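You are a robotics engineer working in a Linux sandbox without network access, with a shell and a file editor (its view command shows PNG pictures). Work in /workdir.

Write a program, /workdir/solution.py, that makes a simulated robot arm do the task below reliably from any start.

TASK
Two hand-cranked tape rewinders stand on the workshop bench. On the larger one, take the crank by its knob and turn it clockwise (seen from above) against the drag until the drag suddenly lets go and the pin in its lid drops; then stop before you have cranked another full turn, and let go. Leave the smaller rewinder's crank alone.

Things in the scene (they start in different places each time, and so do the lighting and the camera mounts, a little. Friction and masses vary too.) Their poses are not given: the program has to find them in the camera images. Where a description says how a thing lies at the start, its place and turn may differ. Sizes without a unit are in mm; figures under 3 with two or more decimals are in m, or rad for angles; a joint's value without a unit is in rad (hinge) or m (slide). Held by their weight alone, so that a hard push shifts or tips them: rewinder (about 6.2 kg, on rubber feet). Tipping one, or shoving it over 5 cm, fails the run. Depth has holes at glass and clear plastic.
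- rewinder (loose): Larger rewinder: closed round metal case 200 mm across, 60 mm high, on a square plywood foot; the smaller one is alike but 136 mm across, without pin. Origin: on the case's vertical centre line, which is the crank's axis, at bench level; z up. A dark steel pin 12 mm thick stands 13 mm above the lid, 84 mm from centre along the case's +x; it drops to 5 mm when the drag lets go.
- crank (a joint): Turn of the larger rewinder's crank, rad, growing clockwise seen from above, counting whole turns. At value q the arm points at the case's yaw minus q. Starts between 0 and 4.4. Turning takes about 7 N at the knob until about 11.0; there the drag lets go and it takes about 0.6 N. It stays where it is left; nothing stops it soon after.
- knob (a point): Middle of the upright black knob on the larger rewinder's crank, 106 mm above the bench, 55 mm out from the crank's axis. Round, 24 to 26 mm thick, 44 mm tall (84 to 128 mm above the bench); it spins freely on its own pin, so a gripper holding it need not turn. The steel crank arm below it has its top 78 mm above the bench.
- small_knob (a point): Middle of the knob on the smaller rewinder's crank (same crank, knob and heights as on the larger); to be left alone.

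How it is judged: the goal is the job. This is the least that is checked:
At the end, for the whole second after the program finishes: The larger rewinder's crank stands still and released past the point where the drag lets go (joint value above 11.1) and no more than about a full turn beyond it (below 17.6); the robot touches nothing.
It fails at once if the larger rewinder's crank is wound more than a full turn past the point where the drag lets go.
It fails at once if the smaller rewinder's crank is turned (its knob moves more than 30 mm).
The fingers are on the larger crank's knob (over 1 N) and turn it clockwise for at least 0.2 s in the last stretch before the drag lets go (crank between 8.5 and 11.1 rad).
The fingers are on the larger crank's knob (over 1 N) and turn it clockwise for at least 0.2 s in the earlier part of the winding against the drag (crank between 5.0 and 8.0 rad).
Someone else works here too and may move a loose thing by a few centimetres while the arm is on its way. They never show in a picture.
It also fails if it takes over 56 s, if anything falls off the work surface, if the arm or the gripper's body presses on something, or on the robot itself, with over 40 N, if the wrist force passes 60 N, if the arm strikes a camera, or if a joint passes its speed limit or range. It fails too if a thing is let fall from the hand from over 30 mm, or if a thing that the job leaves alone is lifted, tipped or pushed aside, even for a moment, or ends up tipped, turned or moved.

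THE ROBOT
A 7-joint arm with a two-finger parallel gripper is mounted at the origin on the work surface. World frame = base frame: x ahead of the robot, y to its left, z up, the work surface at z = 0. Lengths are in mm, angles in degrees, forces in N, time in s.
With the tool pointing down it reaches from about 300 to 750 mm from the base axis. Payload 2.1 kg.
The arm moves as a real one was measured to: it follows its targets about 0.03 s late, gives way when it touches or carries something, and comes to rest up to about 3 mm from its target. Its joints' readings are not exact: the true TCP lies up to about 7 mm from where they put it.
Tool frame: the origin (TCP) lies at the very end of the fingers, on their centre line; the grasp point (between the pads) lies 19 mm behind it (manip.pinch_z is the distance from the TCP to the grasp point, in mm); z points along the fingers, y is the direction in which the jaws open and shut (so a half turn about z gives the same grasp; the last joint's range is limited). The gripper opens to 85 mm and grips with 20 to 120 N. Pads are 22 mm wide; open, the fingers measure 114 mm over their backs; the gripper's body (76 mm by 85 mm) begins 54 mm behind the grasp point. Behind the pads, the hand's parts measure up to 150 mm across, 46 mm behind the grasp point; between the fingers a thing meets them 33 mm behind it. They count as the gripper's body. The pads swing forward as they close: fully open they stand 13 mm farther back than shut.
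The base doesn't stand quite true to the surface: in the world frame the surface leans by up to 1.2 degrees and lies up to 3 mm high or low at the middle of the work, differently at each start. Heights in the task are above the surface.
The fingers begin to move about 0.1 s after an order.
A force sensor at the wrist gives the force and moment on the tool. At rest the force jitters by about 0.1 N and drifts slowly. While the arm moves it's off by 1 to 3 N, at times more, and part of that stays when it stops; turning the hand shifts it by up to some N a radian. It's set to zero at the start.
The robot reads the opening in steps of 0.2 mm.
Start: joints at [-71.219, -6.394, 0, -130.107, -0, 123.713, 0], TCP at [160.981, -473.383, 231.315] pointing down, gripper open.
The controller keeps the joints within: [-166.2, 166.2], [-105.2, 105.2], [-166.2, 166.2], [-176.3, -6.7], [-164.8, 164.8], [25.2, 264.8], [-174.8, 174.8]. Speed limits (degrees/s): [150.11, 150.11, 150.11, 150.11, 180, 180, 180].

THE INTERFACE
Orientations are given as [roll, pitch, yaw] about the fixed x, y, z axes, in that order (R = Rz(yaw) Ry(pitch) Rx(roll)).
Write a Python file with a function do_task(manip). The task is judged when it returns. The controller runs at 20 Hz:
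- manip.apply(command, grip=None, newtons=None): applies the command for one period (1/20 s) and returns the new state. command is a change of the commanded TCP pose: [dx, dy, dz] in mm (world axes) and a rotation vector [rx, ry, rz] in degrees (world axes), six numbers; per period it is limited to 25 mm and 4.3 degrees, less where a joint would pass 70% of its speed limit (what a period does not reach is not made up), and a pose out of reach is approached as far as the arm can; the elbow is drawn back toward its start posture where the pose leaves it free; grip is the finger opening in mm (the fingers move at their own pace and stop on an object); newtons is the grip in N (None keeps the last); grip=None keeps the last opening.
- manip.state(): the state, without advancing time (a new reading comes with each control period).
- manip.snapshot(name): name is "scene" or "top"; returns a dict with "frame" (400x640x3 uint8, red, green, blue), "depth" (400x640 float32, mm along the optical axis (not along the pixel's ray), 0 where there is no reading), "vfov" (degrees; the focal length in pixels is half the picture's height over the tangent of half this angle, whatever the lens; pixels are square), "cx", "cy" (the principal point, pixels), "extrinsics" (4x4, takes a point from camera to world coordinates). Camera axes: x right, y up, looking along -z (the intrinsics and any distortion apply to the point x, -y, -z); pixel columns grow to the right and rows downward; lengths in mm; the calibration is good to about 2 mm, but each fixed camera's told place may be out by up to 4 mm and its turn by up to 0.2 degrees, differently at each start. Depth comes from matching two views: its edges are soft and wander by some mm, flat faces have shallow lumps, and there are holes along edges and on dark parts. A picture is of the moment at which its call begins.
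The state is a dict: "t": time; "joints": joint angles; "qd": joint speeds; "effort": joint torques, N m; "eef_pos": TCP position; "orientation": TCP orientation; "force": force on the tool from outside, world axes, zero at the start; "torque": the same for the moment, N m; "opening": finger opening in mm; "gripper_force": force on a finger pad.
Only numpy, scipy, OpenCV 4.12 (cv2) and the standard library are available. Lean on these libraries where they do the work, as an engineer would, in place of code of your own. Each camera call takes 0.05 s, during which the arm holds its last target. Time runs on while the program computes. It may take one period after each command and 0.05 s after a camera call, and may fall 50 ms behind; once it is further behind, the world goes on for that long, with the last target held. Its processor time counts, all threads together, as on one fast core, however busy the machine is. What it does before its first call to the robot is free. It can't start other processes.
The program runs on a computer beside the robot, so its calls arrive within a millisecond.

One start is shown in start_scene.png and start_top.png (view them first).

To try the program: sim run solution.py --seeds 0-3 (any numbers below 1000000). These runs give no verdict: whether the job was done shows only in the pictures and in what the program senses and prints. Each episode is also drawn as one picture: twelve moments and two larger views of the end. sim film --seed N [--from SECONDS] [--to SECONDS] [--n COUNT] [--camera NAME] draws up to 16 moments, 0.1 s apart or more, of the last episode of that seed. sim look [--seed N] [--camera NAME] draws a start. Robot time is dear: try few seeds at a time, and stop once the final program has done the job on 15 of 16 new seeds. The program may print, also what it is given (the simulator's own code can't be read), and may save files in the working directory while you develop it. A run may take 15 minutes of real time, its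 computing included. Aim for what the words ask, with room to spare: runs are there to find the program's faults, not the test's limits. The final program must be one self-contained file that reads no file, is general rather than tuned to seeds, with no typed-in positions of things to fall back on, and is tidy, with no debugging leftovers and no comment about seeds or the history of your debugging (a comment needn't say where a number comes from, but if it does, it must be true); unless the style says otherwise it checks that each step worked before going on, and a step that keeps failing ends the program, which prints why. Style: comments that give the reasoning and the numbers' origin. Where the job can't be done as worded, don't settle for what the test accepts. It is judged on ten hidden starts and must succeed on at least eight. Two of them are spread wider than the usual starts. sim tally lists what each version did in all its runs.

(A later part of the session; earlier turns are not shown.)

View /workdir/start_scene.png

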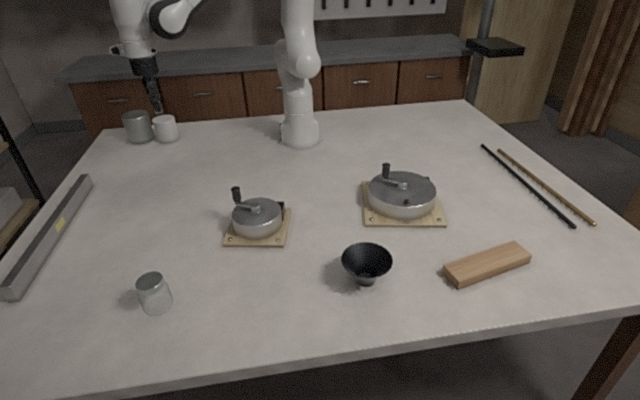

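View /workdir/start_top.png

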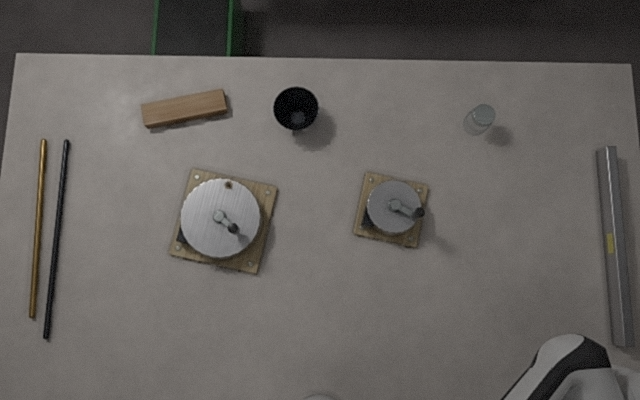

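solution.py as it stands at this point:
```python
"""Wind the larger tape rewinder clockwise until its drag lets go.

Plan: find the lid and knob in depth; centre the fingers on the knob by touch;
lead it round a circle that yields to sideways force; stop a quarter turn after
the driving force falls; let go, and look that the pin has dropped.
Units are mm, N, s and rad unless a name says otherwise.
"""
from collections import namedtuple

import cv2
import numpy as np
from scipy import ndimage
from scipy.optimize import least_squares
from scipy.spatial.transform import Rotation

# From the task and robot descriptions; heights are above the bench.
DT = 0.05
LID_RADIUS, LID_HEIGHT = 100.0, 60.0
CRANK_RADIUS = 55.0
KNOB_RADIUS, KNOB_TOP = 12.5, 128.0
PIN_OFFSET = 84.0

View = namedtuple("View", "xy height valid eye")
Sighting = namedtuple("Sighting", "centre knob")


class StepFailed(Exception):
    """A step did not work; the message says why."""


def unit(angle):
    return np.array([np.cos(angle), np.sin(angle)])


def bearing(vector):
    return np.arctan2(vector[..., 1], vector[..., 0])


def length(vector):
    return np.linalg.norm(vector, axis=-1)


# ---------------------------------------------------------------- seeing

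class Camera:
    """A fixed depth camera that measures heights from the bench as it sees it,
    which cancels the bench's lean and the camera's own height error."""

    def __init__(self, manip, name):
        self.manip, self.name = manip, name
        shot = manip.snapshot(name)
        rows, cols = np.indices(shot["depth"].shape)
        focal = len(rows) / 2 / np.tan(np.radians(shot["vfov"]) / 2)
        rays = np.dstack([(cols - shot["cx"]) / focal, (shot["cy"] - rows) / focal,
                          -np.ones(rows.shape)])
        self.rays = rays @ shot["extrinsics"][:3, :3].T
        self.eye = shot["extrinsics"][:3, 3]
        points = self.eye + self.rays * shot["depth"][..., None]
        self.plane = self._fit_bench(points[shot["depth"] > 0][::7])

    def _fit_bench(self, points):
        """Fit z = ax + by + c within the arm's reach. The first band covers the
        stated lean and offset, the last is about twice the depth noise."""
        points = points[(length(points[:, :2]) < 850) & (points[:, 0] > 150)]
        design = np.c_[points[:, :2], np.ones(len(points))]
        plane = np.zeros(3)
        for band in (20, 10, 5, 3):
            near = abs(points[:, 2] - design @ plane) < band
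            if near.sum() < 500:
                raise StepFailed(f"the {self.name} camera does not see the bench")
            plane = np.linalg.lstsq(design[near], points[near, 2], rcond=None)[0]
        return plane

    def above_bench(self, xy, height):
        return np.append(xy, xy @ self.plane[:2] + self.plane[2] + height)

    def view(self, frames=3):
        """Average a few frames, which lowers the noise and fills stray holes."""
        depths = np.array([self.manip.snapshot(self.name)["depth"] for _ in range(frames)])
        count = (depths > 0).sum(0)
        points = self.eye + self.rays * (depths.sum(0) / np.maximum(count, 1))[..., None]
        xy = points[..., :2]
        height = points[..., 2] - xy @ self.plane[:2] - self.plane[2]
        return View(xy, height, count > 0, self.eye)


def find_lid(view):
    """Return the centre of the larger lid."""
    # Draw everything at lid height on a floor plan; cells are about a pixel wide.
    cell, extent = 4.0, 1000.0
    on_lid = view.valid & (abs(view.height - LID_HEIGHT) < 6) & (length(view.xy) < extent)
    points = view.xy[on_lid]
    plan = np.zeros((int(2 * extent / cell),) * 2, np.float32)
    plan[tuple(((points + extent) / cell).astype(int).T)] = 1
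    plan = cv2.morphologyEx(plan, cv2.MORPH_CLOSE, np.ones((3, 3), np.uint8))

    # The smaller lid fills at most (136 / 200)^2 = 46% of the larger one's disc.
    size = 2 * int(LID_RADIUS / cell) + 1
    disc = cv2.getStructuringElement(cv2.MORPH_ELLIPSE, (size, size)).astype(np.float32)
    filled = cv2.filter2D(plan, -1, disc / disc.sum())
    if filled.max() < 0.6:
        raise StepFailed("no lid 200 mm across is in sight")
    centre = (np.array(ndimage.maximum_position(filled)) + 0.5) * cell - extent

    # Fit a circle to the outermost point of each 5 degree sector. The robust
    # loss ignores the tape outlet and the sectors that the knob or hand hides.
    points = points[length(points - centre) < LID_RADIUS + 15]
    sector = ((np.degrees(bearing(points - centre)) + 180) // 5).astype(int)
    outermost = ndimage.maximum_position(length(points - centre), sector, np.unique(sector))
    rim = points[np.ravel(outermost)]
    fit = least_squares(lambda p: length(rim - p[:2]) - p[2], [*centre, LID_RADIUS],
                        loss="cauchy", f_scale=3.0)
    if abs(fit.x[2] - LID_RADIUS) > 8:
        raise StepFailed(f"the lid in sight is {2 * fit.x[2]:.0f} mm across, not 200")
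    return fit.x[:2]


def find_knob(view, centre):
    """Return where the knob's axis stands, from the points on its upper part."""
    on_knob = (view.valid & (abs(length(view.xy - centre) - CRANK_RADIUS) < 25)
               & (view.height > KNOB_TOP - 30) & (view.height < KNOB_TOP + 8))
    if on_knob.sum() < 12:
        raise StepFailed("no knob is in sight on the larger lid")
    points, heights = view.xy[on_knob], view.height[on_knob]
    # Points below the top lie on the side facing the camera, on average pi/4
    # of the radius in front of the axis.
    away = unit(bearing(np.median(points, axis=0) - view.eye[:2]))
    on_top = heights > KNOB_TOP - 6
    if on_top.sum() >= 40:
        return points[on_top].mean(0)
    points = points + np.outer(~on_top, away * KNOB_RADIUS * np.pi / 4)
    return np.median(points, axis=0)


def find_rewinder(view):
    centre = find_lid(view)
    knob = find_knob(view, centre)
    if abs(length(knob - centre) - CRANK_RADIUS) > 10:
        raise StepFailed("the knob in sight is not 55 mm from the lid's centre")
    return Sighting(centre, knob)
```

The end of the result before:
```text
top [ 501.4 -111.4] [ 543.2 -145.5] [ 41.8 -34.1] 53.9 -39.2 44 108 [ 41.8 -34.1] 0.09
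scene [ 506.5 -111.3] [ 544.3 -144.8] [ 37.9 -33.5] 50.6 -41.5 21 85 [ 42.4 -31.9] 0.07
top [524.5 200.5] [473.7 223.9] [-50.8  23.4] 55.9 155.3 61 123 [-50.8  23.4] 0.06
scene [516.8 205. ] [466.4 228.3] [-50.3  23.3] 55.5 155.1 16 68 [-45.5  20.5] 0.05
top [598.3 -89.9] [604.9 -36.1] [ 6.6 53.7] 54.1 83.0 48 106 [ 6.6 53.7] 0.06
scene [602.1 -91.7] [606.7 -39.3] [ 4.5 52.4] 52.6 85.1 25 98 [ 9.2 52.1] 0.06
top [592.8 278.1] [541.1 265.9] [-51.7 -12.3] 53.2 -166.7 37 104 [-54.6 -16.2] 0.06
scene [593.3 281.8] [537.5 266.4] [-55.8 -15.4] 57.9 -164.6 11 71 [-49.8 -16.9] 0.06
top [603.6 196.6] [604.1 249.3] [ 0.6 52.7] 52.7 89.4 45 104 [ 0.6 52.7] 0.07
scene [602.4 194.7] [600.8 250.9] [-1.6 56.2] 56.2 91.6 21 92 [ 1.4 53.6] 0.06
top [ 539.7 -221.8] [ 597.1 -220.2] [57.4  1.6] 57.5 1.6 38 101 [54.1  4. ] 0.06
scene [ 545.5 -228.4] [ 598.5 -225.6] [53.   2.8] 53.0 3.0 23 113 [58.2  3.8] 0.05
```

```bash
cd /workdir; python3 - <<'E'
s=open('solution.py').read()
s=s.replace("""    if on_top.sum() >= 40:
        return points[on_top].mean(0)
    points = points + np.outer(~on_top, away * KNOB_RADIUS * np.pi / 4)
    return np.median(points, axis=0)
""","""    return (points + np.outer(~on_top, away * KNOB_RADIUS * np.pi / 4)).mean(0)
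""")
s=s.replace('''
View = named''','''
HOVER_HEIGHT = 190.0  # fingertips 60 mm over both knobs, and out of their picture
GRIP_HEIGHT = 96.0    # 32 mm of knob between the pads, tips 18 mm over the crank arm
OPEN, AJAR = 85.0, 56.0
TRIES = 3

View = named''')
s+='''

# ---------------------------------------------------------------- moving

class Arm:
    """Keeps the hand pointing down and tracks the commanded position."""

    def __init__(self, manip):
        self.manip = manip
        self.state = manip.state()
        self.target = self.position.copy()

    @property
    def position(self):
        return np.asarray(self.state["eef_pos"], float)

    @property
    def force(self):
        return np.asarray(self.state["force"], float)

    def step(self, target=None, turn_deg=(0, 0, 0), grip=None, newtons=None):
        target = self.target if target is None else target
        self.state = self.manip.apply([*(target - self.target), *turn_deg], grip, newtons)
        self.target = target

    def wait(self, seconds, **gripper):
        for _ in range(round(seconds / DT)):
            self.step(**gripper)

    def resting_force(self):
        """The sensor's offset changes with every move, so it is read afresh."""
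        readings = []
        for _ in range(3):
            self.step()
            readings.append(self.force)
        return np.mean(readings, axis=0)

    def move(self, goal, yaw_deg=None, speed=300.0, max_force=25.0):
        """Move straight to goal with a smooth start and stop. On meeting
        max_force, stop and return False."""
        shift = goal - self.position
        turn = np.zeros(3)
        if yaw_deg is not None:
            now = Rotation.from_euler("xyz", self.state["orientation"], degrees=True)
            wanted = Rotation.from_euler("xyz", [180, 0, yaw_deg], degrees=True)
            turn = (wanted * now.inv()).as_rotvec(degrees=True)
        # The peak rate is pi/2 times the mean: 50 deg/s stays under 4.3 deg a period.
        periods = int(np.ceil(max(length(shift) / speed, length(turn) / 50, 0.3) / DT))
        offset = self.force
        for share in np.diff(1 - np.cos(np.linspace(0, np.pi, periods + 1))) / 2:
            self.step(self.target + share * shift, share * turn)
            if length(self.force - offset) > max_force:
                return False
        self.wait(0.15)
        return True


def pinch_knob(arm, yaw_deg):
    """Close slowly while giving way along the jaws, so that the first pad to
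    touch draws the hand onto the knob's centre instead of shoving the knob."""
    jaws = np.append(unit(np.radians(yaw_deg + 90)), 0)
    offset = arm.resting_force()
    grip, quiet = AJAR, 0
    for _ in range(round(4 / DT)):
        push = (arm.force - offset) @ jaws
        if abs(push) < 3:
            grip = max(grip - 1.2, 0)
        arm.step(arm.target + jaws * np.clip(0.12 * push, -1, 1), grip=grip, newtons=20)
        opening = arm.state["opening"]
        if opening < 20:
            raise StepFailed("the fingers closed on nothing")
        held = opening < 29 and arm.state["gripper_force"] > 5
        quiet = quiet + 1 if held and abs(push) < 1 else 0
        if quiet == 3:
            return
    raise StepFailed("the fingers did not settle on the knob")


def do_task(manip):
    arm = Arm(manip)
    top, scene = Camera(manip, "top"), Camera(manip, "scene")
    a, b = find_rewinder(top.view()), find_rewinder(scene.view())
    knob = (a.knob + b.knob) / 2
    arm.move(top.above_bench(knob, HOVER_HEIGHT), -90)
    c = find_rewinder(scene.view())
    print(a, b, c)
    knob = knob + c.knob - b.knob
    arm.move(top.above_bench(knob, HOVER_HEIGHT), -90)
    print(arm.move(top.above_bench(knob, GRIP_HEIGHT), speed=70, max_force=10))
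    arm.wait(.4, grip=AJAR, newtons=20)
    pinch_knob(arm, -90)
    arm.wait(.5, grip=AJAR)
    arm.move(arm.position, 0)
    pinch_knob(arm, 0)
    arm.wait(.3, grip=0, newtons=60)
    print(knob, arm.position, arm.target)
    offset = arm.resting_force()
    angle = bearing(c.knob - c.centre)
    centre = arm.target[:2] - CRANK_RADIUS * unit(angle)
    h = arm.target[2] - top.above_bench(arm.target[:2], 0)[2]
    turned, rate = 0, 0
    manip.note("centre", centre)
    while turned < 12.5:
        rate = min(rate + .1, 1.0)
        turned += rate * DT
        u = unit(angle - turned)
        f = arm.force - offset
        if length(f) > 30: break
        um = unit(bearing(arm.position[:2] - centre))
        centre = centre + 0.03 * (f[:2] @ um) * um
        h += 0.02 * f[2]
        arm.step(top.above_bench(centre + CRANK_RADIUS * u, h))
    arm.wait(.8, grip=OPEN)
    arm.move(top.above_bench(arm.position[:2], HOVER_HEIGHT), speed=100)
    scene.view(6)
'''
open('solution.py','w').write(s)
E
cat > wrap.txt <<'E'

import pickle
_task = do_task
class _Log:
    def __init__(s,m): s.m=m;s.L=[];s.S=[];s.N={};s.pinch_z=m.pinch_z
    def state(s): return s.m.state()
    def note(s,k,v): s.N[k]=v
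    def apply(s,c,grip=None,newtons=None):
        st=s.m.apply(c,grip,newtons);s.L.append((np.array(c),grip,newtons,st));return st
    def snapshot(s,n):
        t=s.m.state()['t'];x=s.m.snapshot(n);s.S.append((t,n,x));return x
def do_task(manip):
    m=_Log(manip)
    try: _task(m)
    finally:
        k=int([x for x in m.S if x[1]=='top'][0][2]['extrinsics'][0,3]*1000);print('log',k)
        pickle.dump((m.L,m.S,m.N),open(f'/workdir/data/r{k}.pkl','wb'))
E
cat solution.py wrap.txt > dev.py; sim run dev.py --seeds 0-1
cat > p.py <<'E'
import pickle,sys,numpy as np
np.set_printoptions(precision=1,suppress=True,linewidth=200,sign=' ',floatmode='fixed')
L,S,N=pickle.load(open(f'data/r{sys.argv[1]}.pkl','rb'))
T=L[0][3]['eef_pos']+np.cumsum([l[0][:3] for l in L],0)
for i,((c,g,n,s),t) in enumerate(zip(L,T)):
    if float(sys.argv[2])<s['t']<float(sys.argv[3]) and i%int(sys.argv[4])==0:
        e=''
        if 'centre' in N:
            r=s['eef_pos'][:2]-N['centre'];R=np.linalg.norm(r);u=r/R;e=np.array([np.degrees(np.arctan2(u[1],u[0])),R,s['force'][:2]@u,s['force'][:2]@[-u[1],u[0]]])
        print(f"{s['t']:.2f}",s['eef_pos'],t-s['eef_pos'],s['force'],g and round(g,1),f"{s['opening']:.1f} {s['gripper_force']:.0f}",e)
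E
python3 p.py 330925 2 40 2
```

```text
seed 0: ran (29.05 s)
  peaks (forces smoothed over 0.04 s; joint_speed as a share of its limit): {'wrist_N': 8.05, 'joint_speed': 0.44}
  printed:
    Sighting(centre=array([603.51432102, 196.22051232]), knob=array([609.66170136, 253.8299206 ])) Sighting(centre=array([602.9924273 , 194.91210296]), knob=array([596.90851897, 250.94949215])) Sighting(centre=array([603.51341582, 195.10477185]), knob=array([596.62100127, 251.57693471]))
    True
    [602.99759246 253.01714894] [604.59472267 246.95631517 101.82500581] [603.19554543 248.4403728  101.0309212 ]
    log 330925
seed 1: ran (28.6 s)
  peaks (forces smoothed over 0.04 s; joint_speed as a share of its limit): {'wrist_N': 6.07, 'joint_speed': 0.41}
  printed:
    Sighting(centre=array([ 539.9033941 , -221.83734476]), knob=array([ 599.8593123 , -222.17254342])) Sighting(centre=array([ 545.44883885, -228.47386961]), knob=array([ 595.06888804, -226.66418585])) Sighting(centre=array([ 545.19645931, -228.84827425]), knob=array([ 593.80749401, -226.75524131]))
    True
    [ 596.20270614 -224.50942009] [ 598.33150815 -230.23489532   92.97181853] [ 598.34209883 -228.62004812   91.85824389]
    log 336003
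seed 0 drawn, picture: /workdir/pics/film_8_0.png
seed 1 drawn, picture: /workdir/pics/film_8_1.png
2 run
2.05 [428.1 -30.3 209.5] [ 8.2  9.3 -1.0] [ 2.0  0.0  0.2] None 85.4 0 [-129.0  288.6   -1.3    1.6]
2.15 [ 451.3    7.9  207.5] [ 8.3  9.1 -0.9] [-0.5  0.5 -0.7] None 85.4 0 [-130.5  244.4   -0.1   -0.7]
2.25 [ 473.5   45.1  205.8] [ 8.4  8.5 -1.0] [ 1.0 -0.3  1.0] None 85.4 0 [-132.5  201.8   -0.5    1.0]
2.35 [ 494.8   80.4  204.1] [ 8.2  7.8 -1.0] [ 0.5  0.1 -0.7] None 85.4 0 [-135.4  161.6   -0.4    0.3]
2.45 [ 516.0  113.1  202.3] [ 6.7  7.3 -0.7] [ 0.4  0.9 -0.3] None 85.4 0 [-139.3  123.8   -0.9   -0.4]
2.55 [ 534.6  143.1  199.9] [ 6.0  6.6  0.1] [ 0.5 -0.1 -0.2] None 85.4 0 [-146.0   90.8   -0.4    0.4]
2.65 [ 551.4  170.2  198.5] [ 5.2  5.8  0.3] [ 1.2 -0.0 -0.0] None 85.4 0 [-158.0   63.1   -1.1    0.5]
2.75 [ 565.9  193.6  197.5] [ 4.6  5.1  0.1] [ 1.5  1.0 -1.2] None 85.4 0 [-179.7   43.9   -1.5   -1.0]
2.85 [ 578.1  213.6  196.6] [ 4.0  4.1  0.1] [ 1.2 -0.7  0.5] None 85.4 0 [148.1  37.4  -1.4  -0.0]
2.95 [ 588.1  229.7  195.7] [ 3.2  3.0  0.3] [ 1.3  0.4  0.4] None 85.4 0 [121.3  42.0  -0.4  -1.3]
3.05 [ 595.7  241.6  195.1] [ 2.2  2.1  0.4] [ 1.0 -0.4  0.4] None 85.4 0 [106.5  49.8  -0.6  -0.8]
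3.15 [ 600.9  249.0  194.8] [ 1.0  1.1  0.4] [ 1.1  0.3 -0.5] None 85.4 0 [99.2 55.9  0.1 -1.1]
3.25 [ 603.8  251.7  194.7] [-0.5  0.7  0.3] [ 1.1  0.2  0.1] None 85.4 0 [96.0 58.2  0.1 -1.1]
3.35 [ 604.2  251.9  194.3] [-0.9  0.5  0.7] [ 0.5 -0.3 -0.1] None 85.4 0 [95.6 58.3 -0.4 -0.4]
3.60 [ 604.1  251.4  194.9] [-0.9  1.1  0.1] [ 0.2  0.1 -0.2] None 85.4 0 [95.7 57.9  0.1 -0.2]
3.70 [ 603.7  251.3  194.6] [-1.0  1.9  0.9] [ 0.6 -0.4 -0.4] None 85.4 0 [96.1 57.8 -0.5 -0.6]
3.80 [ 603.0  252.4  195.1] [-0.8  1.4  0.7] [ 0.7 -0.4 -0.1] None 85.4 0 [96.7 59.0 -0.5 -0.7]
3.90 [ 602.5  253.3  196.0] [-0.4  0.7 -0.1] [ 0.6 -0.2 -0.2] None 85.4 0 [97.0 59.9 -0.3 -0.5]
4.00 [ 602.5  252.8  195.9] [-0.3  1.2 -0.0] [ 0.2  0.0 -0.2] None 85.4 0 [97.1 59.4 -0.0 -0.2]
4.10 [ 602.8  252.5  195.3] [-0.7  1.5 -0.6] [ 0.6 -0.3  0.0] None 85.4 0 [96.8 59.1 -0.4 -0.6]
4.20 [ 602.9  252.7  193.4] [-0.7  1.3 -2.2] [ 1.1 -0.2  0.6] None 85.4 0 [96.8 59.2 -0.4 -1.0]
4.30 [ 602.3  252.5  188.9] [-0.1  1.5 -3.4] [ 0.8 -0.3  0.5] None 85.4 0 [97.4 59.2 -0.4 -0.7]
4.40 [ 602.0  252.4  181.8] [ 0.2  1.6 -3.7] [-0.0  0.1  0.3] None 85.4 0 [ 97.6  59.1   0.1   0.0]
4.50 [ 602.2  252.4  172.5] [ 0.1  1.6 -3.5] [ 0.7 -0.2 -0.2] None 85.4 0 [97.4 59.1 -0.3 -0.7]
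4.60 [ 602.4  252.4  162.4] [-0.0  1.6 -3.4] [ 1.0  0.1  0.1] None 85.4 0 [97.3 59.1  0.0 -1.0]
4.70 [ 602.3  252.5  151.9] [ 0.1  1.6 -3.5] [ 0.4 -0.8  0.4] None 85.4 0 [97.3 59.1 -0.9 -0.3]
4.80 [ 602.3  252.6  141.3] [ 0.1  1.6 -3.4] [ 0.3 -0.5 -0.4] None 85.4 0 [97.3 59.2 -0.5 -0.2]
4.90 [ 602.4  252.6  130.8] [ 0.1  1.6 -2.9] [ 1.0 -0.6  0.1] None 85.4 0 [97.2 59.2 -0.7 -0.9]
5.00 [ 602.5  252.6  121.3] [ 0.0  1.6 -2.4] [ 1.0 -0.6 -0.2] None 85.4 0 [97.1 59.2 -0.7 -1.0]
5.10 [ 602.6  252.7  113.3] [-0.0  1.5 -1.9] [-0.1 -0.1 -0.8] None 85.4 0 [97.0 59.3 -0.1  0.1]
5.20 [ 602.7  252.7  107.1] [-0.1  1.5 -1.4] [ 0.6 -0.8 -0.7] None 85.4 0 [96.9 59.3 -0.9 -0.5]
5.30 [ 602.8  252.7  103.0] [-0.2  1.4 -0.8] [ 1.0 -0.3 -0.6] None 85.4 0 [96.8 59.3 -0.4 -1.0]
5.40 [ 602.9  252.8  101.2] [-0.3  1.4 -0.2] [ 0.5  0.1 -0.6] None 85.4 0 [96.7 59.3  0.1 -0.5]
5.50 [ 603.0  253.0  100.8] [-0.3  1.2  0.2] [ 0.5 -0.2 -0.1] None 85.4 0 [96.6 59.5 -0.3 -0.5]
5.60 [ 603.0  253.0  100.6] [-0.4  1.2  0.4] [ 0.6 -0.3 -0.2] 56.0 85.4 0 [96.6 59.5 -0.4 -0.5]
5.70 [ 603.1  252.9  100.8] [-0.4  1.2  0.2] [ 0.6 -0.2 -0.1] 56.0 79.9 0 [96.6 59.5 -0.3 -0.6]
5.80 [ 603.0  253.0  100.9] [-0.4  1.2  0.1] [ 0.7 -0.2 -0.1] 56.0 66.3 0 [96.6 59.5 -0.3 -0.7]
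5.90 [ 603.0  253.0  100.8] [-0.4  1.2  0.2] [ 0.7 -0.3 -0.0] 56.0 56.0 0 [96.6 59.5 -0.4 -0.7]
6.00 [ 603.1  253.0  100.7] [-0.4  1.2  0.3] [ 0.9 -0.2 -0.0] None 56.0 0 [96.5 59.5 -0.3 -0.9]
6.10 [ 603.1  253.0  100.8] [-0.5  1.2  0.2] [ 0.8 -0.0 -0.0] None 56.0 0 [96.5 59.5 -0.1 -0.8]
6.20 [ 603.1  253.0  100.9] [-0.5  1.2  0.2] [ 0.8 -0.2 -0.1] 53.6 56.0 0 [96.5 59.5 -0.2 -0.7]
6.30 [ 603.1  253.0  100.8] [-0.5  1.2  0.2] [ 0.7 -0.2 -0.1] 51.2 53.6 0 [96.5 59.5 -0.3 -0.6]
6.40 [ 603.1  253.0  100.8] [-0.5  1.2  0.2] [ 0.7 -0.2 -0.2] 48.8 51.2 0 [96.5 59.5 -0.3 -0.7]
6.50 [ 603.1  253.0  100.8] [-0.5  1.2  0.2] [ 0.8 -0.1 -0.1] 46.4 48.9 0 [96.5 59.5 -0.2 -0.8]
6.60 [ 603.1  253.0  100.9] [-0.5  1.2  0.2] [ 0.8 -0.2 -0.1] 44.0 46.5 0 [96.5 59.5 -0.3 -0.8]
6.70 [ 603.1  253.0  100.9] [-0.5  1.2  0.2] [ 0.8 -0.1 -0.1] 41.6 44.0 0 [96.5 59.5 -0.2 -0.8]
6.80 [ 603.1  253.0  100.9] [-0.5  1.2  0.2] [ 0.7 -0.1 -0.1] 39.2 41.6 0 [96.5 59.5 -0.2 -0.7]
6.90 [ 603.2  253.0  100.9] [-0.6  1.2  0.2] [ 0.6 -0.2 -0.0] 36.8 39.3 0 [96.5 59.5 -0.3 -0.6]
7.00 [ 603.2  253.0  100.9] [-0.6  1.2  0.2] [ 0.7  0.0 -0.1] 34.4 36.9 0 [96.5 59.6 -0.0 -0.7]
7.10 [ 603.2  253.0  100.9] [-0.6  1.2  0.2] [ 0.7  0.0 -0.1] 32.0 34.5 0 [96.5 59.6 -0.1 -0.7]
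7.20 [ 603.2  253.0  100.9] [-0.6  1.2  0.1] [ 0.7 -0.0 -0.2] 29.6 32.0 0 [96.5 59.6 -0.1 -0.7]
7.30 [ 603.4  253.1  101.0] [-0.9  1.1  0.0] [ 1.2 -0.2 -0.1] 27.2 29.6 0 [96.2 59.6 -0.3 -1.1]
7.40 [ 604.0  253.0  101.1] [-1.3  1.2 -0.1] [ 1.8 -0.1  0.3] 24.8 27.3 1 [95.7 59.5 -0.3 -1.8]
7.50 [ 604.3  253.0  101.3] [-1.3  1.2 -0.2] [ 1.7 -0.5  0.2] 22.4 25.1 8 [95.4 59.4 -0.7 -1.7]
7.60 [ 604.3  252.9  101.3] [-1.2  1.2 -0.3] [ 1.5 -0.2  0.8] 20.0 24.5 20 [95.4 59.4 -0.4 -1.5]
7.70 [ 604.3  252.9  101.3] [-1.1  1.2 -0.3] [ 1.3 -0.2  0.9] 56.0 24.5 20 [95.4 59.4 -0.4 -1.3]
7.80 [ 604.2  252.9  101.2] [-1.0  1.3 -0.2] [ 0.9 -0.0 -0.2] 56.0 30.3 0 [95.4 59.4 -0.1 -0.9]
7.90 [ 604.1  253.2  101.1] [-0.9  1.0 -0.1] [ 0.8  0.0 -0.0] 56.0 45.2 0 [95.6 59.6 -0.0 -0.8]
8.00 [ 604.0  253.2  101.1] [-0.8  1.0 -0.0] [ 0.8 -0.1 -0.1] 56.0 55.9 0 [95.6 59.6 -0.2 -0.8]
8.10 [ 604.0  253.1  101.0] [-0.8  1.1  0.0] [ 1.0  0.1  0.0] 56.0 56.0 0 [95.6 59.5 -0.0 -1.0]
8.20 [ 604.0  253.1  100.9] [-0.8  1.1  0.1] [ 0.7 -0.1 -0.1] None 56.0 0 [95.6 59.5 -0.2 -0.7]
8.30 [ 604.0  253.3  100.9] [-0.7  0.9  0.1] [ 0.8 -0.3  0.1] None 56.0 0 [95.7 59.7 -0.3 -0.8]
8.40 [ 603.9  253.3  100.9] [-0.7  0.9  0.1] [ 0.4 -0.3  0.4] None 56.0 0 [95.7 59.8 -0.3 -0.4]
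8.50 [ 603.8  253.7  101.0] [-0.6  0.5  0.1] [ 0.5 -0.0 -0.1] None 56.0 0 [95.8 60.2 -0.1 -0.4]
8.60 [ 603.6  254.3  101.1] [-0.4 -0.1 -0.1] [ 0.4 -0.5 -0.5] None 56.0 0 [95.9 60.8 -0.5 -0.4]
8.70 [ 603.8  254.2  101.4] [-0.5  0.0 -0.4] [-0.1 -0.6  0.2] None 56.0 0 [95.8 60.6 -0.6  0.1]
8.80 [ 603.7  253.8  101.7] [-0.5  0.4 -0.6] [ 0.2  0.1 -0.5] None 56.0 0 [95.8 60.3  0.1 -0.3]
8.90 [ 603.6  253.9  101.7] [-0.4  0.3 -0.7] [-0.5 -0.7 -0.3] None 56.0 0 [95.9 60.4 -0.7  0.6]
9.00 [ 603.5  254.0  101.5] [-0.3  0.2 -0.5] [-1.1 -0.7  0.5] None 56.0 0 [96.0 60.5 -0.6  1.1]
9.10 [ 603.5  253.9  101.4] [-0.2  0.3 -0.4] [-1.6 -0.4 -0.2] None 56.0 0 [96.1 60.4 -0.2  1.7]
9.20 [ 603.4  253.8  101.5] [-0.2  0.4 -0.4] [-1.2 -0.9 -0.5] None 56.0 0 [96.1 60.3 -0.8  1.3]
9.30 [ 603.4  253.8  101.5] [-0.2  0.4 -0.4] [-1.8 -0.7 -0.6] None 56.0 0 [96.2 60.3 -0.5  1.9]
9.40 [ 603.3  253.8  101.4] [-0.1  0.4 -0.4] [-2.8 -0.7  0.7] None 56.0 0 [96.2 60.3 -0.4  2.8]
9.50 [ 603.3  253.7  101.4] [-0.1  0.5 -0.4] [-2.5 -0.6  0.0] None 56.0 0 [96.2 60.2 -0.3  2.5]
9.60 [ 603.3  253.6  101.4] [-0.1  0.6 -0.4] [-1.4 -1.4  0.8] None 56.0 0 [96.2 60.2 -1.2  1.5]
9.70 [ 603.3  253.6  101.4] [-0.1  0.6 -0.4] [-2.1 -0.9 -0.3] None 56.0 0 [96.2 60.1 -0.7  2.2]
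9.80 [ 603.3  253.6  101.4] [-0.1  0.6 -0.4] [-2.4 -0.9  0.1] None 56.0 0 [96.2 60.1 -0.6  2.5]
9.90 [ 603.3  253.6  101.4] [-0.1  0.6 -0.4] [-2.8 -0.9 -0.1] None 56.0 0 [96.2 60.1 -0.6  2.9]
10.00 [ 603.5  253.0  101.3] [-0.3  1.2 -0.3] [-2.6 -1.0  0.0] None 56.0 0 [96.1 59.5 -0.7  2.7]
10.10 [ 603.5  252.5  100.8] [-0.2  1.7  0.2] [-2.4 -1.1  0.1] None 56.0 0 [96.2 59.0 -0.9  2.5]
10.20 [ 603.0  252.9  100.3] [ 0.2  1.3  0.7] [-2.6 -0.9 -0.3] None 56.0 0 [96.6 59.4 -0.6  2.7]
10.30 [ 602.9  253.0  100.3] [ 0.3  1.1  0.7] [-2.4 -1.1  0.0] 54.8 56.0 0 [96.7 59.6 -0.9  2.5]
10.40 [ 603.1  252.8  100.6] [ 0.1  1.3  0.5] [-2.5 -1.0  0.1] 52.4 54.8 0 [96.6 59.3 -0.7  2.6]
10.50 [ 603.1  252.6  100.6] [ 0.1  1.5  0.4] [-2.4 -1.0  0.1] 50.0 52.4 0 [96.6 59.1 -0.7  2.5]
10.60 [ 603.0  252.6  100.5] [ 0.2  1.4  0.5] [-2.3 -1.0  0.1] 47.6 50.1 0 [96.7 59.2 -0.7  2.4]
10.70 [ 602.9  252.7  100.5] [ 0.3  1.3  0.5] [-2.3 -1.0  0.1] 45.2 47.7 0 [96.7 59.2 -0.7  2.4]
10.80 [ 602.9  252.6  100.6] [ 0.3  1.4  0.4] [-2.5 -1.1  0.0] 42.8 45.2 0 [96.7 59.1 -0.8  2.7]
10.90 [ 603.0  252.5  100.6] [ 0.2  1.4  0.4] [-2.4 -0.9  0.2] 40.4 42.8 0 [96.7 59.1 -0.7  2.5]
11.00 [ 603.0  252.5  100.6] [ 0.2  1.4  0.4] [-2.4 -0.9 -0.1] 38.0 40.4 0 [96.7 59.1 -0.7  2.5]
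11.10 [ 603.0  252.5  100.6] [ 0.2  1.4  0.5] [-2.5 -1.1  0.0] 35.6 38.1 0 [96.7 59.1 -0.8  2.6]
11.20 [ 603.3  251.9  100.7] [-0.1  1.9  0.3] [-2.7 -1.3  0.1] 33.2 35.7 0 [96.5 58.4 -1.0  2.8]
11.30 [ 603.8  250.8  100.9] [-0.6  2.8  0.1] [-2.7 -2.6  0.6] 30.8 33.2 1 [96.1 57.3 -2.3  3.0]
11.40 [ 604.3  249.8  101.1] [-1.0  3.4 -0.1] [-2.6 -3.3  0.8] 28.4 30.8 1 [95.7 56.2 -3.0  2.9]
11.50 [ 604.6  248.7  101.3] [-1.4  3.9 -0.3] [-2.6 -3.7  0.6] 26.0 28.5 1 [95.4 55.1 -3.5  2.9]
11.60 [ 604.8  247.5  101.5] [-1.6  4.3 -0.4] [-2.6 -4.1  1.5] 23.6 26.1 1 [95.4 53.9 -3.8  2.9]
11.70 [ 604.8  247.2  101.6] [-1.5  3.8 -0.6] [-1.8 -4.1  1.2] 23.6 24.5 20 [95.5 53.6 -3.9  2.1]
11.80 [ 604.7  247.2  101.6] [-1.5  3.1 -0.6] [-1.5 -3.3  1.2] 23.6 24.5 20 [95.5 53.6 -3.2  1.8]
11.90 [ 604.7  247.1  101.6] [-1.5  2.6 -0.6] [-1.4 -2.8  1.0] 21.2 24.5 20 [95.5 53.5 -2.7  1.6]
12.00 [ 604.7  247.1  101.6] [-1.5  2.2 -0.6] [-1.4 -2.4  1.0] 18.8 24.5 20 [95.5 53.5 -2.2  1.6]
12.10 [ 604.7  247.0  101.7] [-1.5  1.9 -0.6] [-1.4 -2.1  0.9] 16.4 24.5 19 [95.5 53.4 -1.9  1.6]
12.20 [ 604.7  247.0  101.7] [-1.5  1.7 -0.6] [-1.3 -1.7  1.0] 14.0 24.5 19 [95.5 53.4 -1.6  1.4]
12.30 [ 604.7  247.0  101.7] [-1.5  1.5 -0.6] [-1.4 -1.4  0.9] 11.6 24.5 19 [95.6 53.4 -1.3  1.6]
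12.40 [ 604.7  246.9  101.9] [-1.5  1.5 -0.8] [-1.6 -1.2  0.2] 0 23.3 58 [95.6 53.3 -1.0  1.7]
12.50 [ 604.6  247.0  101.8] [-1.4  1.5 -0.8] [-1.5 -1.6  1.2] 0 23.3 59 [95.6 53.4 -1.5  1.7]
12.60 [ 604.6  247.0  101.8] [-1.4  1.5 -0.8] [-1.3 -1.6  1.3] 0 23.3 59 [95.7 53.4 -1.4  1.5]
12.70 [ 604.6  247.0  101.8] [-1.4  1.5 -0.8] [-1.3 -1.5  1.2] None 23.3 59 [95.7 53.4 -1.3  1.5]
12.80 [ 604.6  247.0  101.8] [-1.4  1.5 -0.8] [-1.4 -1.4  1.3] None 23.3 59 [95.7 53.4 -1.3  1.6]
12.90 [ 604.6  246.9  101.8] [-0.6  1.6 -0.8] [-1.7 -1.3  1.8] None 23.3 59 [95.6 53.4 -1.2  1.9]
13.00 [ 604.8  246.9  101.9] [ 1.1  1.8 -0.9] [-2.7 -1.6  0.5] None 23.3 59 [95.4 53.3 -1.3  2.8]
13.10 [ 606.6  246.9  101.9] [ 2.4  1.9 -0.9] [-4.3 -1.5  1.6] None 23.3 59 [93.5 53.2 -1.2  4.3]
13.20 [ 609.2  246.8  101.9] [ 3.9  2.0 -0.9] [-6.6 -2.1  2.6] None 23.3 59 [90.8 52.9 -2.0  6.6]
13.30 [ 612.7  246.3  101.9] [ 5.6  1.8 -0.8] [-6.6 -2.7  1.1] None 23.3 59 [86.9 52.6 -3.0  6.4]
13.40 [ 618.6  245.1  101.9] [ 5.0  1.8 -0.8] [-6.9 -2.5  1.9] None 23.3 59 [80.3 52.0 -3.6  6.3]
13.50 [ 623.8  243.4  101.9] [ 5.1  1.7 -0.8] [-7.4 -2.5  1.5] None 23.3 59 [74.3 51.5 -4.4  6.5]
13.60 [ 628.4  241.5  101.9] [ 5.5  1.4 -0.7] [-7.6 -2.8  1.1] None 23.3 59 [68.7 51.1 -5.3  6.1]
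13.70 [ 633.1  238.9  101.9] [ 5.6  1.1 -0.7] [-8.0 -2.7  1.8] None 23.3 59 [62.8 50.7 -6.1  5.8]
13.80 [ 637.4  235.9  101.9] [ 5.6  0.7 -0.7] [-8.6 -3.0  2.8] None 23.3 59 [56.7 50.3 -7.3  5.6]
13.90 [ 641.4  232.6  101.8] [ 5.7  0.2 -0.6] [-9.3 -2.3  2.6] None 23.3 59 [50.9 50.0 -7.6  5.8]
14.00 [ 645.0  229.0  101.8] [ 5.6 -0.4 -0.6] [-9.2 -1.1  3.4] None 23.3 59 [45.0 49.7 -7.3  5.7]
14.10 [ 648.3  225.1  101.8] [ 5.6 -1.0 -0.5] [-9.5 -0.7  3.8] None 23.3 59 [39.1 49.5 -7.8  5.4]
14.20 [ 651.2  220.8  101.7] [ 5.4 -1.5 -0.5] [-9.3 -0.2  3.0] None 23.3 59 [33.1 49.3 -7.9  4.9]
14.30 [ 653.6  216.3  101.7] [ 5.1 -2.1 -0.5] [-9.1  0.7  3.0] None 23.3 59 [27.2 49.2 -7.8  4.8]
14.40 [ 655.6  211.6  101.7] [ 4.8 -2.7 -0.5] [-8.1  0.9  1.8] None 23.3 59 [21.2 49.1 -7.2  3.8]
14.50 [ 657.2  206.7  101.7] [ 4.4 -3.2 -0.6] [-7.8  2.8  1.7] None 23.3 59 [15.2 49.1 -6.8  4.7]
14.60 [ 658.6  201.7  101.5] [ 3.6 -3.7 -0.4] [-9.7  2.8  3.4] None 23.3 59 [ 9.2 49.3 -9.2  4.3]
14.70 [ 659.1  196.7  101.5] [ 3.0 -4.3 -0.4] [-7.5  3.5  1.4] None 23.3 59 [ 3.4 49.3 -7.3  3.9]
14.80 [ 659.3  191.5  101.4] [ 2.3 -4.6 -0.4] [-7.1  3.7  2.2] None 23.3 59 [-2.7 49.5 -7.2  3.3]
14.90 [ 659.0  186.3  101.4] [ 1.5 -4.8 -0.4] [-6.3  3.8  1.2] None 23.3 59 [-8.7 49.8 -6.8  2.8]
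15.00 [ 658.3  181.1  101.3] [ 0.7 -4.9 -0.5] [-5.3  4.0  0.9] None 23.3 59 [-14.8  50.1  -6.1   2.6]
15.10 [ 657.0  176.0  101.3] [-0.1 -4.9 -0.5] [-4.1  4.9  1.4] None 23.3 59 [-20.8  50.4  -5.6   3.1]
15.20 [ 655.2  170.9  101.3] [-0.9 -4.8 -0.5] [-2.8  4.1  0.8] None 23.3 59 [-26.8  50.8  -4.3   2.4]
15.30 [ 653.0  166.0  101.2] [-1.6 -4.6 -0.5] [-2.2  4.0  0.2] None 23.3 59 [-32.8  51.3  -4.0   2.2]
15.40 [ 650.2  161.4  101.1] [-2.2 -4.3 -0.6] [-1.1  3.8  0.5] None 23.3 59 [-38.8  51.8  -3.3   2.3]
15.50 [ 647.1  157.0  101.1] [-2.9 -3.9 -0.6] [-0.2  3.4  0.2] None 23.3 59 [-44.7  52.3  -2.5   2.2]
15.60 [ 643.5  152.9  101.1] [-3.4 -3.5 -0.6] [ 0.9  2.9 -0.3] None 23.3 59 [-50.6  52.9  -1.7   2.5]
15.70 [ 639.5  149.3  101.0] [-3.9 -3.0 -0.7] [ 1.1  2.7 -0.3] None 23.3 59 [-56.4  53.5  -1.6   2.4]
15.80 [ 635.1  146.0  101.0] [-4.3 -2.5 -0.7] [ 1.5  2.1 -0.8] None 23.3 59 [-62.2  54.1  -1.1   2.3]
15.90 [ 630.5  143.2  101.0] [-4.7 -1.9 -0.8] [ 1.9  1.0 -1.0] None 23.3 59 [-67.8  54.7  -0.2   2.1]
16.00 [ 625.6  140.8  100.9] [-5.0 -1.3 -0.8] [ 1.7 -0.0 -0.3] None 23.3 59 [-73.5  55.4   0.5   1.6]
16.10 [ 620.4  138.9  100.9] [-5.2 -0.7 -0.8] [ 2.1 -0.9 -0.5] None 23.3 59 [-79.1  56.0   1.3   1.9]
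16.20 [ 615.1  137.4  100.8] [-5.3  0.0 -0.9] [ 1.6 -1.1 -0.5] None 23.3 59 [-84.7  56.6   1.2   1.5]
16.30 [ 609.7  136.6  100.7] [-5.4  0.7 -0.9] [ 1.6 -1.3  0.4] None 23.3 59 [-90.2  57.3   1.3   1.6]
16.40 [ 604.2  136.2  100.7] [-5.4  1.3 -0.9] [ 0.7 -1.6  1.1] None 23.3 59 [-95.6  57.9   1.5   0.9]
16.50 [ 598.7  136.5  100.7] [-5.4  2.0 -0.9] [ 1.4 -1.6  1.3] None 23.3 59 [-101.0   58.4    1.3    1.7]
16.60 [ 593.3  137.3  100.6] [-5.2  2.6 -0.9] [ 0.8 -2.6  1.5] None 23.3 59 [-106.4   58.9    2.2    1.5]
16.70 [ 587.9  138.7  100.6] [-5.0  3.1 -0.9] [ 0.3 -2.8  1.7] None 23.3 59 [-111.7   59.3    2.4    1.3]
16.80 [ 582.7  140.6  100.6] [-4.7  3.6 -0.9] [ 0.8 -3.6  2.1] None 23.3 59 [-117.0   59.8    2.8    2.3]
16.90 [ 577.7  143.0  100.7] [-4.4  4.1 -0.9] [ 1.0 -4.2  2.2] None 23.3 59 [-122.3   60.1    3.0    3.1]
17.00 [ 573.0  145.9  100.7] [-4.1  4.5 -0.9] [-0.1 -4.9  2.2] None 23.3 59 [-127.6   60.4    3.9    2.9]
17.10 [ 568.6  149.3  100.7] [-3.7  4.8 -0.9] [ 0.1 -4.9  2.5] None 23.3 59 [-132.8   60.7    3.6    3.4]
17.20 [ 564.5  153.1  100.8] [-3.2  5.1 -0.9] [-0.5 -5.7  1.7] None 23.3 59 [-138.1   60.9    4.1    3.9]
17.30 [ 560.8  157.4  100.8] [-2.8  5.3 -0.9] [-1.6 -5.4  1.7] None 23.3 59 [-143.4   61.1    4.5    3.4]
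17.40 [ 557.6  161.9  100.9] [-2.4  5.5 -0.8] [-1.6 -5.9  1.4] None 23.3 59 [-148.6   61.3    4.5    4.2]
17.50 [ 554.8  166.8  100.9] [-1.9  5.6 -0.8] [-1.6 -5.9  1.3] None 23.3 59 [-153.8   61.3    4.0    4.6]
17.60 [ 552.6  171.9  101.0] [-1.5  5.7 -0.8] [-2.4 -6.0  1.1] None 23.3 59 [-159.0   61.3    4.4    4.7]
17.70 [ 550.8  177.2  101.0] [-1.0  5.7 -0.8] [-3.0 -5.7  2.3] None 23.3 59 [-164.2   61.3    4.4    4.6]
17.80 [ 549.6  182.5  101.1] [-0.4  5.8 -0.8] [-0.4 -5.0 -0.1] None 23.3 59 [-169.3   61.3    1.3    4.9]
17.90 [ 549.0  187.8  101.2] [ 0.1  6.1 -0.8] [-2.6 -4.9  1.1] None 23.3 59 [-174.3   61.1    3.0    4.7]
18.00 [ 548.9  193.3  101.2] [ 0.6  6.0 -0.8] [-3.4 -4.6  1.6] None 23.3 59 [-179.5   61.0    3.4    4.6]
18.10 [ 549.3  198.8  101.3] [ 1.1  5.9 -0.8] [-4.0 -5.1  1.9] None 23.3 59 [ 175.3   60.7    3.6    5.4]
18.20 [ 550.3  204.2  101.3] [ 1.6  5.7 -0.8] [-4.4 -5.4  1.3] None 23.3 59 [ 170.1   60.4    3.4    6.1]
18.30 [ 551.9  209.5  101.4] [ 2.1  5.6 -0.8] [-3.7 -4.7  1.9] None 23.3 59 [ 164.9   60.1    2.3    5.5]
18.40 [ 553.9  214.7  101.5] [ 2.5  5.3 -0.8] [-4.5 -4.1  1.5] None 23.3 59 [ 159.6   59.7    2.8    5.4]
18.50 [ 556.5  219.6  101.6] [ 2.9  5.0 -0.8] [-5.2 -4.3  0.9] None 23.3 59 [ 154.2   59.3    2.9    6.1]
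18.60 [ 559.5  224.2  101.7] [ 3.3  4.6 -0.8] [-5.8 -3.5  0.8] None 23.3 59 [ 148.9   58.8    3.2    6.0]
18.70 [ 563.0  228.5  101.7] [ 3.6  4.3 -0.8] [-5.3 -3.9  0.9] None 23.3 59 [ 143.5   58.3    2.0    6.3]
18.80 [ 566.9  232.5  101.8] [ 3.9  3.9 -0.7] [-6.1 -2.8  1.9] None 23.3 59 [ 138.0   57.8    2.7    6.2]
18.90 [ 571.2  236.0  101.8] [ 4.2  3.5 -0.7] [-6.2 -3.0  2.1] None 23.3 59 [ 132.5   57.2    2.0    6.6]
19.00 [ 575.8  239.0  101.8] [ 4.4  3.0 -0.7] [-7.3 -3.3  2.7] None 23.3 59 [ 127.0   56.6    1.7    7.8]
19.10 [ 580.6  241.6  101.9] [ 4.6  2.5 -0.7] [-7.5 -2.2  3.4] None 23.3 59 [ 121.4   56.0    2.0    7.5]
19.20 [ 585.7  243.7  101.9] [ 4.8  2.0 -0.6] [-7.8 -2.3  3.7] None 23.3 59 [ 115.8   55.4    1.3    8.0]
19.30 [ 591.0  245.3  101.9] [ 4.9  1.5 -0.6] [-8.0 -1.9  3.0] None 23.3 59 [ 110.1   54.8    1.0    8.2]
19.40 [ 596.4  246.3  101.9] [ 5.0  1.0 -0.6] [-7.3 -1.8  2.3] None 23.3 59 [ 104.4   54.2    0.0    7.5]
19.50 [ 602.0  246.8  102.0] [ 4.9  0.4 -0.6] [-7.5 -0.7  3.3] None 23.3 59 [ 98.4  53.5   0.4   7.5]
19.60 [ 607.1  246.8  102.0] [ 5.2 -0.1 -0.6] [-7.1 -0.2  2.4] None 23.3 59 [ 93.0  53.0   0.2   7.1]
19.70 [ 612.6  246.2  102.0] [ 5.1 -0.7 -0.6] [-7.2 -0.3  2.5] None 23.3 59 [87.0 52.4 -0.7  7.2]
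19.80 [ 618.2  244.9  102.0] [ 4.7 -1.1 -0.6] [-7.4  0.9  2.7] None 23.3 59 [80.7 51.8 -0.3  7.4]
19.90 [ 623.7  243.1  102.0] [ 4.3 -1.5 -0.7] [-6.9  0.7  2.4] None 23.3 59 [74.3 51.2 -1.2  6.8]
20.00 [ 628.3  241.1  102.1] [ 4.4 -2.2 -0.7] [-5.1  1.5  0.5] None 23.3 59 [68.7 50.7 -0.4  5.3]
20.10 [ 634.5  237.4  102.1] [ 2.6 -1.7 -0.8] [-2.4 -0.2  0.3] None 23.3 59 [60.4 50.1 -1.4  2.0]
20.20 [ 640.6  232.7  102.0] [ 0.7 -0.6 -0.8] [-1.8  0.2  1.1] None 23.3 59 [51.6 49.5 -1.0  1.5]
20.30 [ 644.3  229.0  102.0] [ 0.8 -0.9 -0.8] [-2.0  0.7  1.0] None 23.3 59 [45.6 49.2 -0.9  1.9]
20.40 [ 647.5  225.2  101.9] [ 1.0 -1.5 -0.8] [-2.1  0.6  1.2] None 23.3 59 [39.8 49.0 -1.2  1.8]
20.50 [ 650.7  220.5  101.9] [ 0.7 -1.4 -0.9] [-2.2  0.2  0.8] None 23.3 59 [33.1 48.8 -1.7  1.3]
20.60 [ 653.6  215.2  101.9] [ 0.2 -1.0 -0.9] [-1.1  0.2  0.9] None 23.3 59 [26.0 48.7 -0.9  0.6]
20.70 [ 655.7  210.0  101.8] [ 0.0 -1.0 -0.9] [-1.2  0.2  0.5] None 23.3 59 [19.4 48.6 -1.1  0.6]
20.80 [ 657.3  204.8  101.8] [-0.2 -1.2 -1.0] [-2.2 -0.3  1.1] None 23.3 59 [13.0 48.7 -2.2  0.2]
20.90 [ 658.5  199.5  101.6] [-0.5 -1.2 -0.9] [-3.3 -0.4  1.7] None 23.3 59 [ 6.6 48.9 -3.3 -0.1]
21.00 [ 659.0  194.2  101.5] [-0.9 -1.4 -0.8] [-3.5 -0.4  2.4] None 23.3 59 [ 0.4 49.1 -3.5 -0.4]
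21.10 [ 658.9  188.5  101.5] [-1.2 -1.3 -0.9] [-1.9 -0.1  1.9] None 23.3 59 [-6.2 49.3 -1.9 -0.3]
21.20 [ 658.3  183.0  101.5] [-1.4 -1.2 -0.9] [-2.0 -0.4  2.0] None 23.3 59 [-12.6  49.6  -1.9  -0.9]
21.30 [ 657.1  177.6  101.4] [-1.7 -1.1 -0.9] [-2.3  0.4  1.0] None 23.3 59 [-19.0  50.0  -2.3  -0.4]
21.40 [ 655.5  172.3  101.3] [-2.0 -1.0 -0.8] [-1.6  0.2  1.1] None 23.3 59 [-25.2  50.5  -1.5  -0.5]
21.50 [ 653.3  167.3  101.3] [-2.2 -0.9 -0.9] [-1.6 -0.4  0.9] None 23.3 59 [-31.5  50.9  -1.1  -1.2]
21.60 [ 650.6  162.4  101.2] [-2.5 -0.6 -0.9] [-1.3 -0.5  1.3] None 23.3 59 [-37.6  51.5  -0.7  -1.2]
21.70 [ 647.5  157.8  101.2] [-2.7 -0.4 -0.9] [-1.7 -1.1  1.3] None 23.3 59 [-43.7  52.1  -0.5  -2.0]
21.80 [ 643.9  153.6  101.1] [-2.9 -0.2 -0.9] [-1.2 -0.8  1.3] None 23.3 59 [-49.8  52.7  -0.2  -1.4]
21.90 [ 639.9  149.8  101.1] [-3.0 -0.0 -0.8] [-1.4 -1.2  1.5] None 23.3 59 [-55.7  53.3   0.2  -1.8]
22.00 [ 635.5  146.4  101.0] [-3.1  0.2 -0.8] [-1.5 -1.1  1.5] None 23.3 59 [-61.6  54.0   0.3  -1.8]
22.10 [ 630.8  143.4  101.0] [-3.2  0.4 -0.8] [-1.2 -2.0  1.6] None 23.3 59 [-67.5  54.6   1.4  -1.9]
22.20 [ 625.8  140.9  100.9] [-3.2  0.7 -0.8] [-1.4 -1.6  0.7] None 23.3 59 [-73.2  55.3   1.1  -1.8]
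22.30 [ 620.6  139.0  100.9] [-3.2  0.9 -0.8] [-1.1 -1.6  1.1] None 23.3 59 [-78.9  55.9   1.3  -1.3]
22.40 [ 615.2  137.5  100.8] [-3.1  1.1 -0.8] [-1.7 -1.7  1.1] None 23.3 59 [-84.6  56.6   1.5  -1.9]
22.50 [ 609.7  136.6  100.8] [-3.1  1.4 -0.8] [-1.9 -1.4  1.3] None 23.3 59 [-90.1  57.3   1.4  -1.9]
22.60 [ 604.2  136.3  100.8] [-3.1  1.6 -0.7] [-2.5 -1.0  1.4] None 23.3 59 [-95.6  57.9   1.2  -2.4]
22.70 [ 598.7  136.5  100.8] [-3.1  1.8 -0.7] [-1.7 -1.0  1.2] None 23.3 59 [-101.0   58.4    1.3   -1.4]
22.80 [ 593.2  137.3  100.7] [-3.0  2.0 -0.7] [-1.8 -1.2  0.8] None 23.3 59 [-106.4   58.9    1.6   -1.4]
22.90 [ 587.7  138.7  100.7] [-2.8  2.1 -0.7] [-1.9 -1.2  1.2] None 23.3 59 [-111.9   59.4    1.8   -1.3]
23.00 [ 582.5  140.7  100.7] [-2.7  2.2 -0.7] [-2.6 -1.9  1.2] None 23.3 59 [-117.2   59.8    2.9   -1.4]
23.10 [ 577.4  143.1  100.8] [-2.5  2.2 -0.7] [-2.4 -1.3  1.3] None 23.3 59 [-122.6   60.2    2.4   -1.3]
23.20 [ 572.6  146.1  100.8] [-2.3  2.2 -0.6] [-2.9 -1.4  1.2] None 23.3 59 [-128.0   60.5    2.9   -1.4]
23.30 [ 568.1  149.6  100.8] [-2.1  2.2 -0.6] [-2.0 -1.6  1.4] None 23.3 59 [-133.3   60.8    2.5   -0.4]
23.40 [ 564.1  153.4  100.8] [-2.0  2.2 -0.6] [-2.0 -1.6  1.1] None 23.3 59 [-138.6   61.1    2.6   -0.1]
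23.50 [ 560.5  157.6  100.9] [-1.9  2.2 -0.6] [-2.1 -0.9  0.5] None 23.3 59 [-143.8   61.2    2.2   -0.5]
23.60 [ 557.3  162.2  100.9] [-1.8  2.2 -0.6] [-1.3 -1.6  0.9] None 23.3 59 [-148.9   61.4    1.9    0.7]
23.70 [ 554.6  167.0  100.9] [-1.7  2.3 -0.6] [-2.5 -1.4  1.0] None 23.3 59 [-154.1   61.5    2.9    0.2]
23.80 [ 552.4  172.0  101.0] [-1.7  2.3 -0.6] [-1.1 -1.1  0.6] None 23.3 59 [-159.2   61.5    1.4    0.7]
23.90 [ 550.7  177.2  101.0] [-1.5  2.4 -0.6] [-0.9 -1.2  0.5] None 23.3 59 [-164.2   61.5    1.2    0.9]
24.00 [ 549.5  182.4  101.1] [-1.3  2.6 -0.7] [ 0.3 -1.4 -1.8] None 23.3 59 [-169.2   61.4   -0.0    1.4]
24.10 [ 548.8  187.4  101.1] [-1.0  3.1 -0.7] [ 1.0 -1.1 -1.3] None 23.3 59 [-173.9   61.4   -0.9    1.2]
24.20 [ 548.7  192.7  101.2] [-0.8  3.3 -0.8] [-0.4 -1.9  0.1] None 23.3 59 [-178.9   61.1    0.4    1.9]
24.30 [ 549.1  198.2  101.2] [-0.5  3.2 -0.8] [-0.4 -2.0  0.0] None 23.3 59 [ 175.9   60.9    0.2    2.0]
24.40 [ 550.0  203.5  101.3] [-0.2  3.3 -0.8] [-1.1 -2.1  0.4] None 23.3 59 [ 170.9   60.6    0.7    2.2]
24.50 [ 551.4  208.6  101.4] [ 0.1  3.4 -0.9] [-1.4 -2.6  0.5] None 23.3 59 [ 165.8   60.3    0.7    2.9]
24.60 [ 553.3  213.6  101.4] [ 0.4  3.4 -0.9] [-1.5 -2.2  1.3] None 23.3 59 [ 160.7   59.9    0.7    2.6]
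24.70 [ 555.7  218.5  101.5] [ 0.7  3.4 -0.9] [-2.2 -2.3  0.8] None 23.3 59 [ 155.6   59.5    1.0    3.0]
24.80 [ 558.5  223.1  101.5] [ 0.9  3.4 -0.9] [-2.4 -2.2  1.2] None 23.3 59 [ 150.4   59.1    1.0    3.1]
24.90 [ 561.8  227.4  101.6] [ 1.2  3.2 -1.0] [-2.4 -2.0  1.1] None 23.3 59 [ 145.1   58.6    0.8    3.0]
25.00 [ 565.5  231.3  101.7] [ 1.5  3.1 -1.0] [-2.7 -2.6  1.1] None 23.3 59 [ 139.8   58.0    0.4    3.7]
25.10 [ 569.6  234.9  101.7] [ 1.7  2.9 -1.0] [-2.8 -2.0  1.2] None 23.3 59 [ 134.4   57.5    0.5    3.3]
25.20 [ 574.1  238.1  101.8] [ 1.9  2.6 -1.0] [-2.7 -2.3  1.8] None 23.3 59 [129.0  56.9  -0.1   3.5]
25.30 [ 578.8  240.8  101.8] [ 2.1  2.3 -1.0] [-3.1 -2.2  1.8] None 23.3 59 [123.5  56.3  -0.1   3.8]
25.40 [ 583.8  243.1  101.9] [ 2.3  2.1 -1.0] [-3.1 -1.8  1.8] None 23.3 59 [117.9  55.7  -0.1   3.6]
25.50 [ 588.9  244.8  101.9] [ 2.4  1.8 -1.0] [-2.8 -1.8  1.6] None 23.3 59 [112.3  55.1  -0.6   3.3]
25.60 [ 593.8  246.0  101.9] [ 0.2  1.1 -1.0] [-1.9 -1.8  2.1] 85.0 23.3 59 [107.1  54.5  -1.2   2.4]
25.70 [ 594.6  246.1  101.6] [-0.6  1.0 -0.7] [-2.7 -1.3  0.4] 85.0 29.2 0 [106.3  54.5  -0.5   3.0]
25.80 [ 593.9  246.5  101.1] [ 0.2  0.6 -0.2] [-3.0 -1.0  0.0] 85.0 44.0 0 [106.9  55.0  -0.1   3.1]
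25.90 [ 593.9  246.5  101.1] [ 0.2  0.6 -0.2] [-2.7 -0.9  0.1] 85.0 58.8 0 [106.9  55.0  -0.0   2.8]
26.00 [ 594.0  246.1  101.1] [ 0.0  1.0 -0.2] [-2.5 -1.1  0.4] 85.0 73.1 0 [106.9  54.6  -0.3   2.7]
26.10 [ 594.0  246.1  101.1] [ 0.0  1.0 -0.2] [-2.5 -1.1  0.6] 85.0 84.6 0 [106.9  54.6  -0.3   2.7]
26.20 [ 594.0  246.2  101.1] [ 0.0  0.9 -0.2] [-2.7 -1.1  0.1] 85.0 84.9 0 [106.9  54.7  -0.3   2.9]
26.30 [ 594.0  246.1  101.1] [ 0.0  1.0 -0.2] [-2.5 -1.0 -0.0] 85.0 84.9 0 [106.9  54.6  -0.2   2.7]
26.40 [ 594.1  246.0  101.1] [-0.0  1.1  0.5] [-2.6 -1.2  0.2] None 84.9 0 [106.9  54.5  -0.4   2.8]
26.50 [ 594.5  246.2  102.5] [-0.5  0.9  4.1] [-2.7 -0.9 -0.7] None 84.9 0 [106.4  54.5  -0.1   2.8]
26.60 [ 595.0  246.3  109.9] [-1.0  0.8  6.2] [-3.0 -0.7 -0.7] None 84.9 0 [ 105.8   54.5    0.1    3.0]
26.70 [ 595.1  246.2  123.8] [-1.1  0.9  5.1] [-2.8 -0.4 -0.8] None 84.9 0 [ 105.8   54.4    0.4    2.8]
26.80 [ 594.9  246.0  140.0] [-0.9  1.1  4.0] [-3.3 -1.1  0.2] None 84.9 0 [106.0  54.3  -0.2   3.5]
26.90 [ 594.8  246.0  155.5] [-0.7  1.1  3.9] [-2.9 -0.8 -0.7] None 84.9 0 [ 106.1   54.3    0.1    3.0]
27.00 [ 594.8  246.0  170.0] [-0.8  1.1  3.5] [-3.3 -1.4  0.5] None 84.9 0 [106.1  54.2  -0.4   3.6]
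27.10 [ 594.7  245.9  182.8] [-0.6  1.2  2.0] [-1.5 -0.9  0.1] None 84.9 0 [106.3  54.2  -0.5   1.7]
27.20 [ 594.5  245.9  191.8] [-0.4  1.2  0.4] [-3.2 -1.2  0.8] None 84.9 0 [106.5  54.2  -0.3   3.4]
27.30 [ 594.4  245.8  195.6] [-0.3  1.3 -0.8] [-2.2 -1.1  0.0] None 84.9 0 [106.6  54.2  -0.5   2.4]
27.40 [ 594.3  245.7  195.4] [-0.2  1.4 -0.6] [-2.3 -1.0 -0.1] None 84.9 0 [106.7  54.2  -0.3   2.5]
```

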